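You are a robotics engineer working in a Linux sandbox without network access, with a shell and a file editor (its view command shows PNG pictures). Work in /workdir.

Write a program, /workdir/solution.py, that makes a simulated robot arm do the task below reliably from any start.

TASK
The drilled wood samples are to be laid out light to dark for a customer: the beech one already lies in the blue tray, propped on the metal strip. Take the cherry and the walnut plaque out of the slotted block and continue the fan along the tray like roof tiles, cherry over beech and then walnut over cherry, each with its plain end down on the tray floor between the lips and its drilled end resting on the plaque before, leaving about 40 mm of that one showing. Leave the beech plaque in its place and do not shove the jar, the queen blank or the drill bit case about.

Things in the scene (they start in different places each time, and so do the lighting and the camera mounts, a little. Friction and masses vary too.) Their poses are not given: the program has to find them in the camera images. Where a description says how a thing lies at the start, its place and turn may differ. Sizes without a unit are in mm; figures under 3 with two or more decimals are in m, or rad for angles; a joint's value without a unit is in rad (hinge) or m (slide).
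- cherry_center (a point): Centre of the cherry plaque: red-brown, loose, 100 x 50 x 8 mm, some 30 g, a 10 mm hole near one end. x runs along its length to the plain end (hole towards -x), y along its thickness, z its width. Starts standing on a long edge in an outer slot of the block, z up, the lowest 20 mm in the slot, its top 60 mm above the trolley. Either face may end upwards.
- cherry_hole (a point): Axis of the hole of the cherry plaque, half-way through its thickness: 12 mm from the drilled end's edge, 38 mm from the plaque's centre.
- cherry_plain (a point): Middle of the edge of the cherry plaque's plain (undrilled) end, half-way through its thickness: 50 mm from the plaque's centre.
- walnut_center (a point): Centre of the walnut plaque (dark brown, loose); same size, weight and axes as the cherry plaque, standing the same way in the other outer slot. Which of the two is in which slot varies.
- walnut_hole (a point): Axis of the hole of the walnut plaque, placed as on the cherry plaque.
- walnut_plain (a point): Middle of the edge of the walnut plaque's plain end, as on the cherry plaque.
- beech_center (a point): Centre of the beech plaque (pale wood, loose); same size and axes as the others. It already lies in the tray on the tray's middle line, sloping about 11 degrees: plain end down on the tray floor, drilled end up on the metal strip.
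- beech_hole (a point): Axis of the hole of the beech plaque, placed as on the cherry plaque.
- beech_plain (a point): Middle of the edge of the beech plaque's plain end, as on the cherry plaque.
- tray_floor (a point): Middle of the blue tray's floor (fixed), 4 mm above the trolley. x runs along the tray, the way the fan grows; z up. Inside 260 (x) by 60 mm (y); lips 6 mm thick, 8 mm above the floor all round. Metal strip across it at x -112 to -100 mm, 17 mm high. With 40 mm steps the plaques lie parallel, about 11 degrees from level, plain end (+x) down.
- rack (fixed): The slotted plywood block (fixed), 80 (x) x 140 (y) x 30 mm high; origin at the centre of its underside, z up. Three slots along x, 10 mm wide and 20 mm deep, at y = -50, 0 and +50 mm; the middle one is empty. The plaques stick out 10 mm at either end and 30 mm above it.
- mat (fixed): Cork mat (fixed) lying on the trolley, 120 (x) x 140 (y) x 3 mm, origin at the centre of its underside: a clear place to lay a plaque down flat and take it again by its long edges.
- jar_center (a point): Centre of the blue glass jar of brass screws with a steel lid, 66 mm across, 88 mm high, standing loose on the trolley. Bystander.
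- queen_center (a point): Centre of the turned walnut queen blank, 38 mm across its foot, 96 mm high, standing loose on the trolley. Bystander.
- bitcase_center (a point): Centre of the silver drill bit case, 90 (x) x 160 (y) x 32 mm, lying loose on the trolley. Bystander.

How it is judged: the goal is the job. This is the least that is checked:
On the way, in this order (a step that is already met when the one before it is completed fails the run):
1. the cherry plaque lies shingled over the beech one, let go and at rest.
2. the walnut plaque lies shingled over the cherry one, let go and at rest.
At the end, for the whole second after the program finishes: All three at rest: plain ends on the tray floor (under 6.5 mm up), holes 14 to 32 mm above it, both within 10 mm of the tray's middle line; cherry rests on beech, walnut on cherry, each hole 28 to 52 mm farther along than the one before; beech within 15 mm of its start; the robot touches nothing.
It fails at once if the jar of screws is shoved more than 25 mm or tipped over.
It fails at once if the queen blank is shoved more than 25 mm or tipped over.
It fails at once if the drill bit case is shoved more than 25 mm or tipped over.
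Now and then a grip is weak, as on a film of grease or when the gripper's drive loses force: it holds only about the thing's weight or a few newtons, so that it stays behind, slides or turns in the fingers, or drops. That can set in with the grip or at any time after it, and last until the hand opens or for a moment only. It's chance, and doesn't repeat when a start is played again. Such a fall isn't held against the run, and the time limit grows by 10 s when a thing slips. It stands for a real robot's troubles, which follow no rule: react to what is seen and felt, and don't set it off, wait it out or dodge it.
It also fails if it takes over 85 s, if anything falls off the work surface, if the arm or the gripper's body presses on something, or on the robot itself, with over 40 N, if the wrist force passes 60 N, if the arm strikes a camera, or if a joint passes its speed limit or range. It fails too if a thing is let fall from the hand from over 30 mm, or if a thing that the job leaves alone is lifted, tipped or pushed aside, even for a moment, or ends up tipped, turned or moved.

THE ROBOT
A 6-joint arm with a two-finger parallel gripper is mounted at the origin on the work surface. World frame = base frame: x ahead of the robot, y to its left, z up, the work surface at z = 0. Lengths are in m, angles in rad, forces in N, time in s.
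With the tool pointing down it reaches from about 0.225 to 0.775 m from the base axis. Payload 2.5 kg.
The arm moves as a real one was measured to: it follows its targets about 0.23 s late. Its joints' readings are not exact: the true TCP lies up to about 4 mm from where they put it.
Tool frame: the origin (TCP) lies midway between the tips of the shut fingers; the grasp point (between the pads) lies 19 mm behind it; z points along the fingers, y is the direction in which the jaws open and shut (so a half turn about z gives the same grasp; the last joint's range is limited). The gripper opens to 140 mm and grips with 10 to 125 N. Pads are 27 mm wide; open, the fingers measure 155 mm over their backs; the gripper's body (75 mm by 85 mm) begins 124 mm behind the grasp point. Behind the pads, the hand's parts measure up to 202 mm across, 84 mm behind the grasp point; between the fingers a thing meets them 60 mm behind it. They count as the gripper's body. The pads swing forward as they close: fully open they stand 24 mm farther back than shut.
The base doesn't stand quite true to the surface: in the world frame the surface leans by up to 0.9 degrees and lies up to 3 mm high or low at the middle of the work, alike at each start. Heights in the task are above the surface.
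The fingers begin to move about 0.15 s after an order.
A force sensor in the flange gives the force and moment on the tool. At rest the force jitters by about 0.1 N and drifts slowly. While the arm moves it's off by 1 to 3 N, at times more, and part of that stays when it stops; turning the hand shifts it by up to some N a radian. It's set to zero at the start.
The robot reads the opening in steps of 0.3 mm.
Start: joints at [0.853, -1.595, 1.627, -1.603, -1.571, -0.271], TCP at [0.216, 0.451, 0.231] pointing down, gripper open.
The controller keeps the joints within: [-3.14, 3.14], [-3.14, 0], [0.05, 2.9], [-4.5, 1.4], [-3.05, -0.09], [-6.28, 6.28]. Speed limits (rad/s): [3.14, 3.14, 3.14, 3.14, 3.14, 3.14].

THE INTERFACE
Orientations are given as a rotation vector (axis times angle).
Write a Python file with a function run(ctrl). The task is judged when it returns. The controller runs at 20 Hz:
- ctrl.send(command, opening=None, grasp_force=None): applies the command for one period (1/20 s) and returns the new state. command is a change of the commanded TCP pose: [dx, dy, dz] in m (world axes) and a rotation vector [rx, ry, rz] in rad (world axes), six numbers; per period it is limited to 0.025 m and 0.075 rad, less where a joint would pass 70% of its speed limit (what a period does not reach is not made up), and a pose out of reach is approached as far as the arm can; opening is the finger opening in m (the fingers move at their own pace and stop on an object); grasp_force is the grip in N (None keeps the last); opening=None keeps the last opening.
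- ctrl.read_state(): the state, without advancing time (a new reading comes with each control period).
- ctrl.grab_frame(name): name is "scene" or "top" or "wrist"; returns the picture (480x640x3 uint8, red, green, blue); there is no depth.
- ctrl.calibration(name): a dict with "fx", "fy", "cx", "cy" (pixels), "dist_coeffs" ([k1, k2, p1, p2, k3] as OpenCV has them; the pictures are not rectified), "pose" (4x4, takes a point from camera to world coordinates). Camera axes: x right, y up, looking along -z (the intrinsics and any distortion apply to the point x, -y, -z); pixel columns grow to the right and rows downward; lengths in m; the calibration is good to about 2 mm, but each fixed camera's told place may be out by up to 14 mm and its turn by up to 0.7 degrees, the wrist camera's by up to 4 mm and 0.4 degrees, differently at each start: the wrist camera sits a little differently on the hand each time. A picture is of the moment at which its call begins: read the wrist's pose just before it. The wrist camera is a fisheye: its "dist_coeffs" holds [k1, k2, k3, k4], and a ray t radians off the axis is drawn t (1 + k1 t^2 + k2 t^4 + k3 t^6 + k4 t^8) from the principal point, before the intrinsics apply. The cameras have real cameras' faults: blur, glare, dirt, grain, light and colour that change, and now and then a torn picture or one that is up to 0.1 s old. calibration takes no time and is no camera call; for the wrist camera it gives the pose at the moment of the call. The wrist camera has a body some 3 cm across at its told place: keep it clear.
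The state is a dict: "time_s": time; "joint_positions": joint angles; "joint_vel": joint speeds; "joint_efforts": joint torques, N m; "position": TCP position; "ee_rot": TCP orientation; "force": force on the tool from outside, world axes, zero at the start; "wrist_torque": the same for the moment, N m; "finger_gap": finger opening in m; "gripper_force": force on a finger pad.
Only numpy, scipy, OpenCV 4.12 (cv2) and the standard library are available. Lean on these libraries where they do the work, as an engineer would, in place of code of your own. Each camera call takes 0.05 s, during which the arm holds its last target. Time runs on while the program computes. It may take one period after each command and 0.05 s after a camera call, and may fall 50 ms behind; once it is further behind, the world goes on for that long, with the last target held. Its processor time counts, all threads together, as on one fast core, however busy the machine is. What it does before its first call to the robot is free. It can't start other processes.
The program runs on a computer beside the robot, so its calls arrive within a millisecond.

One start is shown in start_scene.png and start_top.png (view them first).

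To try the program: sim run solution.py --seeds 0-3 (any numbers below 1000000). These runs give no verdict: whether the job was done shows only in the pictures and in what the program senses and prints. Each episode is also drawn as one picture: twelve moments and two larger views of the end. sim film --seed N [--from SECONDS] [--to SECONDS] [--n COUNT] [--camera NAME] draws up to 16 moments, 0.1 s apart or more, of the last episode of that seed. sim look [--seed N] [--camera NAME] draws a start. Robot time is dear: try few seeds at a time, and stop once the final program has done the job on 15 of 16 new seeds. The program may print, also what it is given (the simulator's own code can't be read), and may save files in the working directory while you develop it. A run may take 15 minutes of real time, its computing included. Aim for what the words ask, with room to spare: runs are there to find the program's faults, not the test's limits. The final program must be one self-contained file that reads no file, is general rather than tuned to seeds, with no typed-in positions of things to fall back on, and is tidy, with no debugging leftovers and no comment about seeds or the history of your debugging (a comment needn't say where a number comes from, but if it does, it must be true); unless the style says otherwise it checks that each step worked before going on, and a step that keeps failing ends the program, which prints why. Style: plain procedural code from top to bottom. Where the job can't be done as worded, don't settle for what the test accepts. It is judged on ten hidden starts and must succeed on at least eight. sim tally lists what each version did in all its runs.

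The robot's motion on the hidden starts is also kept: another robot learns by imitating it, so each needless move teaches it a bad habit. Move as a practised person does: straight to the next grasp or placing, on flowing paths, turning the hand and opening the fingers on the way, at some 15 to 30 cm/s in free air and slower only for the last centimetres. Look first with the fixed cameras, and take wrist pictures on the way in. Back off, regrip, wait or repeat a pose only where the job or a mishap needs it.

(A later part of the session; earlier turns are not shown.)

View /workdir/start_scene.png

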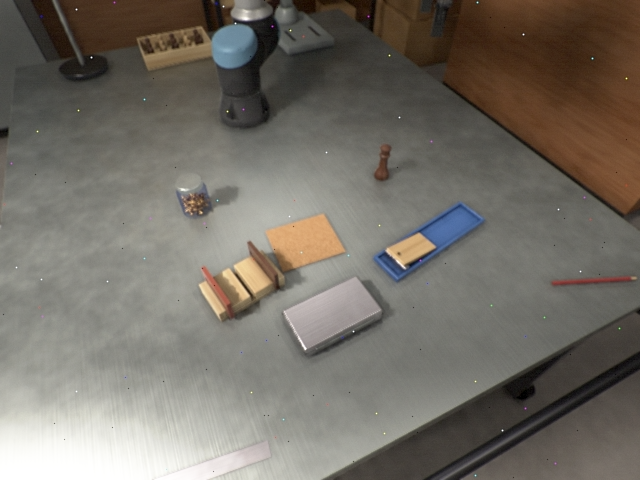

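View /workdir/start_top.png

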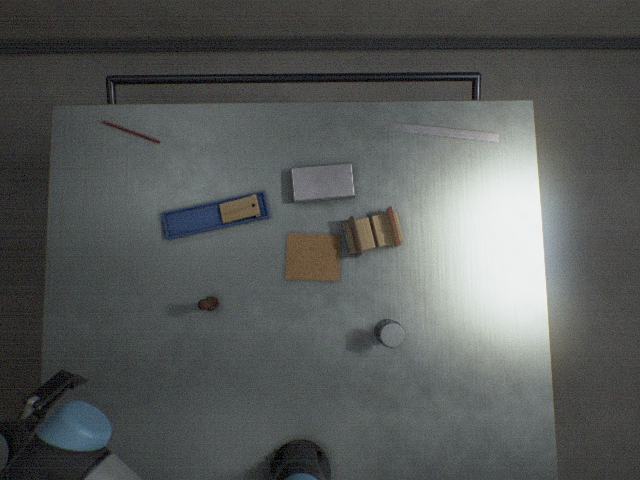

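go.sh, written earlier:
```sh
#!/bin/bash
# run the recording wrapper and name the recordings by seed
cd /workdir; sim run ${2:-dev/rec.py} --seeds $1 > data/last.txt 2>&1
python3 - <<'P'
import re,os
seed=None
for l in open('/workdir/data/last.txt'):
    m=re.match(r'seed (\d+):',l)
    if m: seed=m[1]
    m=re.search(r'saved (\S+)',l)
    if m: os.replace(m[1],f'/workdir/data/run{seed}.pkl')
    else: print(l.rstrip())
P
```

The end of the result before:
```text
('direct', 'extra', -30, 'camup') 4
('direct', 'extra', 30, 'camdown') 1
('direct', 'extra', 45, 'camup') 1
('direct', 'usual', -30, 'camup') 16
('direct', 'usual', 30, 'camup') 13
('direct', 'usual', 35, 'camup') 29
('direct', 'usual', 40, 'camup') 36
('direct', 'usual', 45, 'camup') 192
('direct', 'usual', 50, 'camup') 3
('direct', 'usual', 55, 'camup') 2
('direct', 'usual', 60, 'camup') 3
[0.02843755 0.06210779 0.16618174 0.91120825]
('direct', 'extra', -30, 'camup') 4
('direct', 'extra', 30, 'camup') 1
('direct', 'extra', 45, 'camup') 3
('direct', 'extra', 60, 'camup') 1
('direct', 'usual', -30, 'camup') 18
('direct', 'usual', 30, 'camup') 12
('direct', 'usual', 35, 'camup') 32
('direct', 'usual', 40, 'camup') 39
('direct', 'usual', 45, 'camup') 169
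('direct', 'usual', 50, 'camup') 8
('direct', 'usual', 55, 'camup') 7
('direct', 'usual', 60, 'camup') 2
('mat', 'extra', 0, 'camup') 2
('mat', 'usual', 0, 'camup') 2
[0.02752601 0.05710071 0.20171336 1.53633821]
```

```bash
cd /workdir && cat -n solution.py | sed -n 1,520p
```

```bash
cd /workdir && cat -n solution.py | sed -n 521,1100p
```

```bash
cd /workdir && cat dev/go.sh dev/rec.py dev/drop.py dev/salt.json dev/show.py; sim tally
```

```text
     1	"""Shingle the cherry and then the walnut plaque onto the beech one in the blue tray.
     2	
     3	Each plaque is gripped by its two ends with the hand leaning about 45 degrees to one side. On the way to
     4	the tray the hand rolls over to the other side, which lays the plaque flat, so that one grip does the job.
     5	The mat is used only when no single grip will do, or when the plaque has turned in the fingers.
     6	
     7	Things are found in the fixed cameras' pictures and measured in wrist pictures taken on the way in, by
     8	fitting their edges. Poses are 4x4 matrices. A plaque's frame here has x towards its plain end, y across
     9	its width and z out of a face.
    10	"""
    11	import itertools
    12	
    13	import cv2
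    14	import numpy as np
    15	from numpy.linalg import inv, norm
    16	from scipy import fft
    17	from scipy.interpolate import interpn
    18	from scipy.optimize import differential_evolution, linprog
    19	from scipy.spatial.transform import Rotation
    20	
    21	cv2.setNumThreads(1)
    22	
    23	STEP = 0.042            # from one plaque's plain end to the next one's
    24	SLOPE = np.radians(11)
    25	FLOOR = 0.004           # the tray's floor above the trolley
    26	GRIP_FORCE = 30.0
    27	FREE_SPEED = 0.28
    28	TURN_SPEED = 1.1
    29	TRAVEL_HEIGHT = 0.125   # with the TCP this high the hand clears everything on the trolley
    30	BLEND = 0.45            # time over which the path's corners are rounded
    31	TRIES = 6
    32	
    33	# How far a fit is expected to move a thing along and about its own x, y and z.
    34	FROM_ABOVE = (0.01, 0.01, 1e-4, 1e-4, 1e-4, 0.05)
    35	RACK_PLAY = (0.01, 0.01, 0.003, 0.003, 0.003, 0.02)
    36	TRAY_PLAY = (0.01, 0.01, 0.003, 0.003, 0.003, 0.006)
    37	IN_SLOT = (0.005, 0.0005, 0.0005, 0.003, 0.003, 0.003)
    38	IN_HAND = (0.001, 0.001, 0.0015, 0.008, 0.008, 0.01)
    39	AS_LAID = (0.01, 0.01, 0.0012, 0.02, 0.02, 0.05)
    40	AT_REST = (0.01, 0.01, 0.0004, 0.004, 0.004, 0.02)
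    41	
    42	
    43	# ------------------------------------------------------------------------------------------ geometry
    44	
    45	def pose(place=(0, 0, 0), turn=(0, 0, 0)):
    46	    frame = np.eye(4)
    47	    frame[:3, :3] = cv2.Rodrigues(np.array(turn, float))[0]
    48	    frame[:3, 3] = place
    49	    return frame
    50	
    51	
    52	def turn_of(frame):
    53	    return Rotation.from_matrix(frame[:3, :3]).as_rotvec()
    54	
    55	
    56	def transform(frame, points):
    57	    return points @ frame[:3, :3].T + frame[:3, 3]
    58	
    59	
    60	def box(x, y, z):
    61	    """Centre and half sizes in m of a box given by its extents in mm."""
    62	    ends = np.array([x, y, z]) / 1000
    63	    return np.array([ends.mean(1), abs(ends[:, 1] - ends[:, 0]) / 2])
    64	
    65	
    66	def grid(halves, step):
    67	    axes = [np.linspace(-half, half, round(2 * half / step) + 1) for half in halves]
    68	    return np.stack(np.meshgrid(*axes), -1).reshape(-1, len(halves))
    69	
    70	
    71	def edge_samples(boxes, step):
    72	    """Rows of (a point, one 1 mm farther along, the two faces' normals) along the boxes' edges."""
    73	    axes, rows = np.eye(3), []
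    74	    for (centre, half), a, s, t in itertools.product(boxes, range(3), (1, -1), (1, -1)):
    75	        m, n = s * axes[(a + 1) % 3], t * axes[(a + 2) % 3]
    76	        count = max(1, int(2 * half[a] / step))
    77	        for along in (np.arange(count) + 0.5) / count * 2 - 1:
    78	            point = centre + half * (m + n + along * axes[a])
    79	            rows.append([point, point + 1e-3 * axes[a], m, n])
    80	    return np.array(rows)
    81	
    82	
    83	UP = np.array([0.0, 0.0, 1.0])
    84	FLIP = pose(turn=(np.pi, 0, 0))
    85	END_FOR_END = pose(turn=(0, 0, np.pi))
    86	CORNERS = grid((1, 1, 1), 2)
    87	PLAQUE = np.array([box((-50, 50), (-25, 25), (-4, 4))])
    88	SHAPES = {
    89	    "beech": PLAQUE, "cherry": PLAQUE, "walnut": PLAQUE,
    90	    "rack": np.array([box((-40, 40), y, (0, 30)) for y in ((-70, -55), (-45, -5), (5, 45), (55, 70))]),
    91	    "tray": np.array([box((-136, 136), (s * 30, s * 36), (0, 12)) for s in (1, -1)]
    92	                     + [box((s * 130, s * 136), (-30, 30), (0, 12)) for s in (1, -1)]
    93	                     + [box((-130, 130), (-30, 30), (0, 4))]),
    94	    "mat": np.array([box((-60, 60), (-70, 70), (0, 3))]),
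    95	    "case": np.array([box((-45, 45), (-80, 80), (0, 32))]),
    96	}
    97	ROUND = {"jar": (0.033, 0.088), "queen": (0.019, 0.096)}  # radius and height
    98	SLOTS = [pose((0, y, 0.035), (np.pi / 2, 0, 0)) for y in (-0.05, 0.0, 0.05)]
    99	# The tray's glossy lips show several edges side by side, so they get few samples and little say.
   100	EDGES = {name: edge_samples(SHAPES[name], 0.003) for name in SHAPES}
   101	EDGES["tray"] = edge_samples(SHAPES["tray"][:4], 0.016)
   102	
   103	
   104	def shingle(foot, slope):
   105	    """Pose in the tray of a plaque whose plain end stands on the floor at x = foot."""
   106	    return pose((foot, 0, FLOOR), (0, slope, 0)) @ pose((-0.05, 0, 0.004))
   107	
   108	
   109	def face_up(plaque):
   110	    return plaque if plaque[2, 2] >= 0 else plaque @ FLIP
   111	
   112	
   113	def foot_of(scene, name):
   114	    """Middle of the lower edge of a plaque's plain end, in the tray's frame."""
   115	    return transform(inv(scene["tray"]) @ face_up(scene[name]), np.array([0.05, 0, -0.004]))
   116	
   117	
   118	def fan(name):
   119	    """The tray and the plaques that lie in it before the named one; the last of them goes under it."""
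   120	    return ["tray", "beech"] if name == "cherry" else ["tray", "beech", "cherry"]
   121	
   122	
   123	def step_of(scene, name):
   124	    return foot_of(scene, name)[0] - foot_of(scene, fan(name)[-1])[0]
   125	
   126	
   127	def other_of(name):
   128	    return "walnut" if name == "cherry" else "cherry"
   129	
   130	
   131	def in_slot(scene, name):
   132	    at = inv(scene["rack"]) @ scene[name]
   133	    return abs(at[1, 2]) > 0.95 and abs(at[0, 3]) < 0.04 and abs(at[1, 3]) < 0.06 and abs(at[2, 3] - 0.035) < 0.01
   134	
   135	
   136	def first_hit(scene, names, starts, ends):
   137	    """Share of the way from starts to ends at which each ray enters one of the named things, or 1."""
   138	    share = np.ones(len(starts))
   139	    for name in names:
   140	        start = transform(inv(scene[name]), starts).T[:, None]
   141	        ray = transform(inv(scene[name]), ends).T[:, None] - start + 1e-12
   142	        centre, half = SHAPES[name][:, 0].T[..., None], SHAPES[name][:, 1].T[..., None] - 3e-4
   143	        a, b = (centre - half - start) / ray, (centre + half - start) / ray
   144	        enter, leave = np.maximum(np.minimum(a, b).max(0), 0), np.maximum(a, b).min(0)
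   145	        share = np.minimum(share, np.where(enter < leave, enter, 1).min(0))
   146	    return share
   147	
   148	
   149	def ground_under(scene, name, points):
   150	    """Height of whatever the named plaque could lie on at the given points."""
   151	    below = np.c_[points[:, :2], np.full(len(points), scene["mat"][2, 3])]
   152	    return below[:, 2] + 0.1 * (1 - first_hit(scene, SHAPES.keys() - {name}, below + 0.1 * UP, below))
   153	
   154	
   155	def pad_setback(gap):
   156	    """How far the finger tips stand behind the TCP: they swing on 100 mm links."""
   157	    return 0.1 * (1 - np.sqrt(1 - (gap / 0.2 - 0.05) ** 2))
   158	
   159	
   160	def hand_parts(gap):
   161	    """The hand as eight-cornered solids in the tool frame: two fingers, body, wrist and, last, the camera."""
   162	    g, tip = gap * 500, -1000 * pad_setback(gap)
   163	    elbow_y, elbow_z = 60 + g / 7, -150 - 0.46 * g
   164	    # Each solid joins two cross sections, given as half width in x, the extent in y, and z, all in mm.
   165	    finger = [[(13.5, g, g + 7.5, tip), (13.5, g, g + 7.5, tip - 66)],
   166	              [(13.5, g, g + 32, tip - 70), (13.5, g, g + 32, tip - 84)],
   167	              [(18, g + 1, g + 15, tip - 66), (18, 5, 21, -172)],
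   168	              [(13.5, g + 19, g + 32, tip - 72), (13.5, elbow_y - 16, elbow_y + 3, elbow_z)]]
   169	    body = [[(14, -25, 25, -143), (30, -45, 45, -190)],
   170	            [(38, -65, 65, -190), (45, -45, 45, -244)],
   171	            [(45, -45, 45, -244), (55, -55, 55, -380)]]
   172	    parts = [[(x, side * y, z) for w, y0, y1, z in sections for x in (-w, w) for y in (y0, y1)]
   173	             for group, side in ((finger, 1), (finger, -1), (body, 1)) for sections in group]
   174	    parts.append([(x, y, z) for z in (-205, -245) for x in (38, 101) for y in (-37, -1)])
   175	    return np.array(parts) / 1000
   176	
   177	
   178	def hand_points(gap):
   179	    """Points all over the hand's surface, with the body's front taken at its full size."""
   180	    front = [(x, y, z) for z in (-0.143, -0.19) for x in (-0.0375, 0.0375) for y in (-0.0425, 0.0425)]
   181	    points = []
   182	    for part in [*hand_parts(gap), np.array(front)]:
   183	        sides = [np.linspace(0, 1, 2 + int(norm(part[k] - part[0]) / 0.01)) for k in (4, 2, 1)]
   184	        shares = np.array([s for s in itertools.product(*sides) if min(s) == 0 or max(s) == 1])
   185	        points.append(interpn([(0, 1)] * 3, part.reshape(2, 2, 2, 3), shares))
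   186	    return np.concatenate(points)
   187	
   188	
   189	# ------------------------------------------------------------------------------------------ motion
   190	
   191	def tool_pose(state):
   192	    return pose(state["position"], state["ee_rot"])
   193	
   194	
   195	def to_numbers(tool, near_yaw):
   196	    """A tool pose as place, lean (two numbers) and yaw, the yaw kept within the last joint's range."""
   197	    lean = np.array([tool[1, 2], -tool[0, 2], 0]) / np.sinc(np.arccos(min(-tool[2, 2], 1)) / np.pi)
   198	    upright = pose(turn=-lean) @ tool
   199	    yaw = near_yaw + (np.arctan2(upright[1, 0], upright[0, 0]) - near_yaw + np.pi) % (2 * np.pi) - np.pi
   200	    wound = yaw - np.arctan2(tool[1, 3], tool[0, 3])
   201	    if abs(wound) > 4.5:
   202	        yaw -= 2 * np.pi * np.sign(wound)
   203	    return np.r_[tool[:3, 3], lean[:2], yaw]
   204	
   205	
   206	def from_numbers(numbers):
   207	    return pose(numbers[:3], (*numbers[3:5], 0)) @ pose(turn=(0, 0, numbers[5])) @ FLIP
   208	
   209	
   210	def lifted(tool, height):
   211	    return pose(height * UP) @ tool
   212	
   213	
   214	def backed_off(tool, height):
   215	    """The pose moved up by a height, and a little back along the fingers."""
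   216	    direction = 2 * UP - tool[:3, 2]
   217	    return pose(height * direction / direction[2]) @ tool
   218	
   219	
   220	def to_travel(tool):
   221	    return max(TRAVEL_HEIGHT - tool[2, 3], 0)
   222	
   223	
   224	def now(arm):
   225	    return arm["ctrl"].read_state()["time_s"]
   226	
   227	
   228	def path_end(arm):
   229	    return from_numbers(arm["path"][-1])
   230	
   231	
   232	def halt(arm, tool):
   233	    """Drop the queued path and make the given pose the target."""
   234	    yaw = np.interp(now(arm), arm["times"], np.array(arm["path"])[:, 5])
   235	    arm["times"], arm["path"] = [now(arm)], [to_numbers(tool, yaw)]
   236	
   237	
   238	def queue(arm, tool, speed):
   239	    """Add a straight stretch to the path; a path that has only just run out goes on without a stop."""
   240	    last, goal = arm["path"][-1], to_numbers(tool, arm["path"][-1][5])
   241	    if arm["times"][-1] < now(arm) - 0.16:
   242	        arm["times"].append(now(arm))
   243	        arm["path"].append(last)
   244	    duration = max(norm(goal[:3] - last[:3]) / speed, norm(goal[3:] - last[3:]) / TURN_SPEED, 0.01)
   245	    arm["times"].append(arm["times"][-1] + duration)
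   246	    arm["path"].append(goal)
   247	
   248	
   249	def tick(arm, opening=None):
   250	    """Send one period of the path, its corners rounded by a moving average."""
   251	    moments = now(arm) + 0.05 - np.linspace(0, BLEND, 15)
   252	    goal = from_numbers([np.average(np.interp(moments, arm["times"], values), weights=np.hanning(17)[1:-1])
   253	                         for values in np.transpose(arm["path"])])
   254	    command = np.r_[goal[:3, 3] - arm["sent"][:3, 3], turn_of(goal @ inv(arm["sent"]))]
   255	    command /= max(1, norm(command[:3]) / 0.022, norm(command[3:]) / 0.068)
   256	    place = arm["sent"][:3, 3] + command[:3]
   257	    arm["sent"] = pose(turn=command[3:]) @ arm["sent"]
   258	    arm["sent"][:3, 3] = place
   259	    return arm["ctrl"].send(command, opening=opening, grasp_force=GRIP_FORCE)
   260	
   261	
   262	def follow(arm, longer=0.0, opening=None, push=np.inf, least_gap=0.0):
   263	    """Follow the path to its end and `longer` s more.
   264	
   265	    Stops short and returns False if the upward force rises by `push` or the fingers shut past `least_gap`.
   266	    """
   267	    end, rest = max(arm["times"][-1], now(arm)) + longer, arm["ctrl"].read_state()["force"][2]
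   268	    while now(arm) < end - 0.025:
   269	        state = tick(arm, opening)
   270	        if state["force"][2] > rest + push:
   271	            halt(arm, lifted(tool_pose(state), 0.0005))
   272	            return False
   273	        if state["finger_gap"] < least_gap:
   274	            halt(arm, lifted(arm["sent"], max(state["position"][2] - arm["sent"][2, 3], 0)))
   275	            return False
   276	    return True
   277	
   278	
   279	# ------------------------------------------------------------------------------------------ fitting edges
   280	
   281	def look(arm, camera="wrist", frames=1):
   282	    """A picture with its calibration and the hand's pose. Several frames give their median."""
   283	    state, shot = arm["ctrl"].read_state(), dict(arm["ctrl"].calibration(camera))
   284	    images = [arm["ctrl"].grab_frame(camera) for _ in range(frames)]
   285	    image = images[0] if frames == 1 else np.median(images, axis=0)
   286	    shot.update(image=np.float32(image), tool=tool_pose(state), gap=state["finger_gap"])
   287	    if camera == "wrist":
   288	        shot["pose"] = shot["tool"] @ arm["mount"] @ inv(shot["tool"]) @ shot["pose"]
   289	    return shot
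   290	
   291	
   292	def project(shot, points):
   293	    """Pixels of world points, for the fisheye as for the fixed cameras (whose skew terms are tiny)."""
   294	    p = (points - shot["pose"][:3, 3]) @ shot["pose"][:3, :3] * (1, -1, -1)
   295	    k, r = shot["dist_coeffs"], np.hypot(p[..., 0], p[..., 1]) + 1e-12
   296	    if len(k) == 4:
   297	        angle = np.arctan2(r, p[..., 2])
   298	        scale = np.polyval([*k[::-1], 1], angle ** 2) * angle / r
   299	    else:
   300	        scale = np.polyval([k[4], k[1], k[0], 1], (r / p[..., 2]) ** 2) / p[..., 2]
   301	    return p[..., :2] * scale[..., None] * (shot["fx"], shot["fy"]) + (shot["cx"], shot["cy"])
   302	
   303	
   304	def sample(image, pixels):
   305	    return cv2.remap(image, np.float32(pixels), None, cv2.INTER_LINEAR, borderMode=cv2.BORDER_REPLICATE)
   306	
   307	
   308	def covered(shot, solids, margin):
   309	    """Mask of the pixels that convex solids, given by their corners, cover, with a margin in pixels."""
   310	    mask = np.zeros(shot["image"].shape[:2], np.uint8)
   311	    for corners in project(shot, np.asarray(solids)):
   312	        cv2.fillConvexPoly(mask, cv2.convexHull(np.int32(np.clip(corners, -2000, 2000).round())), 1)
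   313	    return cv2.dilate(mask, None, iterations=margin)
   314	
   315	
   316	def hand_mask(shot):
   317	    return covered(shot, transform(shot["tool"], hand_parts(shot["gap"])[:-1]), 1)
   318	
   319	
   320	def edge_field(image, faint):
   321	    """Edge direction as a doubled-angle vector, of length near 1 wherever the contrast is above `faint`."""
   322	    log = cv2.log(cv2.GaussianBlur(image, (0, 0), 0.7) + 15)
   323	    gx, gy = cv2.Sobel(log, -1, 1, 0, scale=1 / 8), cv2.Sobel(log, -1, 0, 1, scale=1 / 8)
   324	    xx, yy, xy = (cv2.transform(a, np.ones((1, 3), np.float32)) for a in (gx * gx, gy * gy, gx * gy))
   325	    total = xx + yy + faint ** 2
   326	    return cv2.merge([(xx - yy) / total, 2 * xy / total])
   327	
   328	
   329	def doubled(normal):
   330	    return np.stack([normal[..., 0] ** 2 - normal[..., 1] ** 2, 2 * normal[..., 0] * normal[..., 1]], -1)
   331	
   332	
   333	def unit_normal(step):
   334	    return step[..., ::-1] * (1, -1) / (norm(step, axis=-1, keepdims=True) + 1e-9)
   335	
   336	
   337	def facing(shot, frame, rows):
   338	    """Per edge sample, how far each of its two faces is turned towards the camera."""
   339	    return np.einsum("nk,njk->nj", transform(inv(frame), shot["pose"][:3, 3]) - rows[:, 0], rows[:, 2:])
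   340	
   341	
   342	def visible_edges(shot, scene, names):
   343	    """Point pairs on the named things' edges that nothing hides, in the frame of the first thing."""
   344	    pairs = np.concatenate([transform(scene[n], EDGES[n][facing(shot, scene[n], EDGES[n]).max(1) > 0, :2])
   345	                            for n in names])
   346	    seen = sample(hand_mask(shot), project(shot, pairs[None, :, 0]))[0] == 0
   347	    seen &= first_hit(scene, SHAPES, pairs[:, 0], shot["pose"][None, :3, 3]) == 1
   348	    return transform(inv(scene[names[0]]), pairs[seen])
   349	
   350	
   351	def draw_edges(shot, frame, pairs):
   352	    """Pixel, unit normal, and pixel shift per metre along the frame's axes, of each edge sample."""
   353	    points = transform(frame, pairs)
   354	    pixels = project(shot, np.concatenate([points, points[:, :1] + 1e-3 * frame[:3, :3].T], 1))
   355	    steps = pixels[:, 1:] - pixels[:, :1]
   356	    return pixels[:, 0], unit_normal(steps[:, 0]), steps[:, 1:] / 1e-3
   357	
   358	
   359	def search(shot, frame, pairs, shifts, turns=((0, 0, 0),)):
   360	    """The best of the given turns and shifts of a frame, and how well its edges meet the picture's.
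   361	
   362	    Edges of a direction that has few samples count for more, and small shifts are slightly preferred.
   363	    """
   364	    direction = abs(pairs[:, 1] - pairs[:, 0]).argmax(1)
   365	    weights = np.bincount(direction)[direction, None] ** -0.5
   366	    pixels = project(shot, transform(frame, pairs[:, 0]))
   367	    corner = np.clip(pixels.min(0) - 30, 0, (600, 440)).astype(int)
   368	    end = np.maximum(pixels.max(0) + 30, corner + 8).astype(int)
   369	    field = edge_field(shot["image"][corner[1]:end[1], corner[0]:end[0]], 0.06)
   370	    trials = []
   371	    for turn in turns:
   372	        turned = frame @ pose(turn=turn)
   373	        pixels, normal, moves = draw_edges(shot, turned, pairs)
   374	        moved = np.float32(shifts) @ np.float32(moves.transpose(1, 0, 2).reshape(3, -1))
   375	        found = sample(field, moved.reshape(len(shifts), -1, 2) + np.float32(pixels - corner))
   376	        scores = found.reshape(len(shifts), -1) @ np.float32(doubled(normal) * weights / weights.sum()).ravel()
   377	        scores -= 0.04 * norm(shifts, axis=1) / abs(shifts).max()
   378	        trials.append((turned @ pose(shifts[scores.argmax()]), scores.max()))
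   379	    return max(trials, key=lambda trial: trial[1])
   380	
   381	
   382	def edge_offsets(shot, frame, pairs, reach):
   383	    """Per sample: pixels to the nearest edge, a weight, and how it shifts with the frame and with glare."""
   384	    pixels, normal, moves = draw_edges(shot, frame, pairs)
   385	    steps = np.arange(-reach - 1.5, reach + 1.6, 0.5)
   386	    across = pixels[:, None] + steps[:, None] * normal[:, None]
   387	    profile = sum(sample(shot["image"], across + j * unit_normal(normal)[:, None]) for j in (-1, 0, 1)) / 3
   388	    rise = profile[:, 2:] - profile[:, :-2]
   389	    slope = norm(rise, axis=2)
   390	    left, mid, right = slope[:, :-2], slope[:, 1:-1], slope[:, 2:]
   391	    peaks = mid * (mid >= left) * (mid > right)
   392	    best = np.arange(len(pairs)), (peaks * np.exp(-(steps[2:-2] / reach) ** 2)).argmax(1)
   393	    bend = np.minimum(left + right - 2 * mid, -1e-6)[best]
   394	    offset = steps[2:-2][best[1]] + np.clip(0.25 * (left - right)[best] / bend, -0.5, 0.5)
   395	    contrast = peaks[best] / (profile.mean((1, 2)) + 15)
   396	    bleed = -np.tanh(2 * rise[:, 1:-1][best].mean(1) / (mid[best] + 1e-6)) * (profile.mean(2).max(1) / 255) ** 2
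   397	    along = np.einsum("nkj,nj->nk", moves, normal)
   398	    return np.c_[offset, contrast ** 2 / (contrast ** 2 + 0.12 ** 2), along, np.cross(pairs[:, 0], along), bleed]
   399	
   400	
   401	def refine(views, frame, play, bleed=0.5):
   402	    """Robust fit of a frame to the edges in (shot, pairs) views, and the share of edges that agree.
   403	
   404	    A seventh unknown, of about `bleed` pixels, is how far bright patches bleed into dark ones.
   405	    """
   406	    prior, moved = np.diag(1 / np.r_[play, bleed]), np.zeros(7)
   407	    for reach in (2.5, 2.0, 1.5, 1.5):
   408	        rows = np.concatenate([edge_offsets(shot, frame, pairs, reach) for shot, pairs in views])
   409	        offset, weight, jacobian = rows[:, 0] - moved[6] * rows[:, 8], rows[:, 1], rows[:, 2:]
   410	        change = np.zeros(7)
   411	        for scale in (reach, reach / 2, 0.6, 0.5):
   412	            w = np.sqrt(weight) / (1 + ((offset - jacobian @ change) / scale) ** 2)
   413	            change = np.linalg.lstsq(np.r_[jacobian * w[:, None], prior], np.r_[offset * w, -prior @ moved],
   414	                                     rcond=None)[0]
   415	        moved += change
   416	        frame = frame @ pose(change[:3], change[3:6])
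   417	    return frame, np.mean(weight * (abs(offset - jacobian @ change) < 0.7))
   418	
   419	
   420	def locate(shot, scene, names, play, reach=None):
   421	    """Fit the named things as one body, first searching within `reach` along x and y.
   422	
   423	    Returns the pose of the first of them, or None if they are not seen well enough.
   424	    """
   425	    frame, pairs = scene[names[0]], visible_edges(shot, scene, names)
   426	    if len(pairs) < 20:
   427	        return None
   428	    if reach:
   429	        turns = grid((0, 0, 0.05 if play[5] > 0.02 else 0), 0.025)
   430	        frame, _ = search(shot, frame, pairs[::1 + len(pairs) // 200], grid((*reach, 0), 0.002), turns)
   431	    frame, agreement = refine([(shot, pairs)], frame, play)
   432	    return frame if agreement > 0.33 else None
   433	
   434	
   435	def move_things(scene, names, frame):
   436	    """Move the named things as one body, so that the first takes the given pose."""
   437	    change = frame @ inv(scene[names[0]])
   438	    scene.update({name: change @ scene[name] for name in names})
   439	
   440	
   441	def median_pose(frames):
   442	    """Median of the last three poses, which outvotes a stale or torn picture."""
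   443	    changes = [inv(frames[-1]) @ frame for frame in frames[-3:]]
   444	    return frames[-1] @ pose(np.median([c[:3, 3] for c in changes], 0), np.median([turn_of(c) for c in changes], 0))
   445	
   446	
   447	def update_scene(scene, names, seen):
   448	    """Take over new sightings of a body. The survey's error is much the same for the things near it."""
   449	    shift = pose(median_pose(seen)[:3, 3] - scene[names[0]][:3, 3])
   450	    for name in ("jar", "queen", "mat", "case"):
   451	        if names[0] == min(("rack", "tray"), key=lambda n: norm(scene[n][:3, 3] - scene[name][:3, 3])):
   452	            scene[name] = shift @ scene[name]
   453	    move_things(scene, names, median_pose(seen))
   454	
   455	
   456	def calibrate_mount(shot):
   457	    """How the wrist camera really sits on the hand, from the outlines of the two rounded pads."""
   458	    pads = hand_parts(shot["gap"])[[0, 4]]
   459	    rows = edge_samples(np.stack([pads.mean(1), np.ptp(pads, axis=1) / 2 - 0.00065], 1), 0.0015)
   460	    on_outline = facing(shot, shot["tool"], rows).prod(1) < 0
   461	    pairs = rows[on_outline & (rows[:, 0, 2] > -pad_setback(shot["gap"]) - 0.036), :2]
   462	    seen, _ = search(shot, shot["tool"], pairs, grid((0.006, 0.006, 0.005), 0.001))
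   463	    seen, agreement = refine([(shot, pairs)], seen, [0.004] * 3 + [0.002] * 3, bleed=0.1)
   464	    return inv(seen) @ shot["tool"] if agreement > 0.4 else np.eye(4)
   465	
   466	
   467	def upper_half(plaque):
   468	    """World points in the part of a slotted plaque that stands clear of the block."""
   469	    points = transform(plaque, grid((0.04, 0.024, 0.002), 0.004))
   470	    return points[None, points[:, 2] > plaque[2, 3] + 0.012]
   471	
   472	
   473	def redness(shot, plaque):
   474	    """Of two slotted plaques, the cherry one scores higher."""
   475	    red, green, _ = np.log(sample(shot["image"], project(shot, upper_half(plaque)))[0] + 10).T
   476	    return np.median(red - green) + 0.3 * np.median(red)
   477	
   478	
   479	def hole_evidence(shot, plaque):
   480	    """Positive if the hole is at the plaque's -x end, negative if it is at the other."""
   481	    face = 0.003 * np.sign(transform(inv(plaque), shot["pose"][:3, 3])[2])
   482	    angles = np.linspace(0, 2 * np.pi, 16, endpoint=False)
   483	    rings = np.concatenate([r * np.c_[np.cos(angles), np.sin(angles), 0 * angles] for r in (0.008, 0.003, 0.001)])
   484	    stands_out = []
   485	    for x in (-0.038, 0.038):
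   486	        points = (grid((0.002, 0.002, 0), 0.001) + (x, 0, face))[:, None] + rings
   487	        colour = np.log(sample(shot["image"], project(shot, transform(plaque, points))) + 15)
   488	        unlike = norm(colour - np.median(colour[:, :16], 1, keepdims=True), axis=2)
   489	        stands_out.append(np.max(unlike[:, 16:].mean(1) - 1.5 * np.median(unlike[:, :16], 1)))
   490	    return stands_out[0] - stands_out[1]
   491	
   492	
   493	# ------------------------------------------------------------------------------------------ survey from above
   494	
   495	CELL = 0.003
   496	MAP_X, MAP_Y = np.meshgrid(0.21 + CELL * np.arange(216), CELL * np.arange(-160, 160))
   497	YAWS = np.radians(np.arange(-90, 90, 6))
   498	
   499	
   500	def map_pixels(shot, height):
   501	    return project(shot, np.dstack([MAP_X, MAP_Y, np.full_like(MAP_X, height)]))
   502	
   503	
   504	def rectangle(frame, half_x, half_y):
   505	    """A rectangle about the frame's origin, drawn on the map of the work area."""
   506	    x, y = MAP_X - frame[0, 3], MAP_Y - frame[1, 3]
   507	    along, across = frame[0, 0] * x + frame[1, 0] * y, frame[0, 1] * x + frame[1, 1] * y
   508	    return np.float32(np.clip(0.5 + np.minimum(half_x - abs(along), half_y - abs(across)) / CELL, 0, 1))
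   509	
   510	
   511	def disc(frame, radius):
   512	    return np.float32(np.clip(0.5 + (radius - np.hypot(MAP_X - frame[0, 3], MAP_Y - frame[1, 3])) / CELL, 0, 1))
   513	
   514	
   515	def against_surround(mask):
   516	    ring = cv2.dilate(mask, np.ones((9, 9))) - mask
   517	    return mask / mask.sum() - ring / ring.sum()
   518	
   519	
   520	def outline_of(mask):
```

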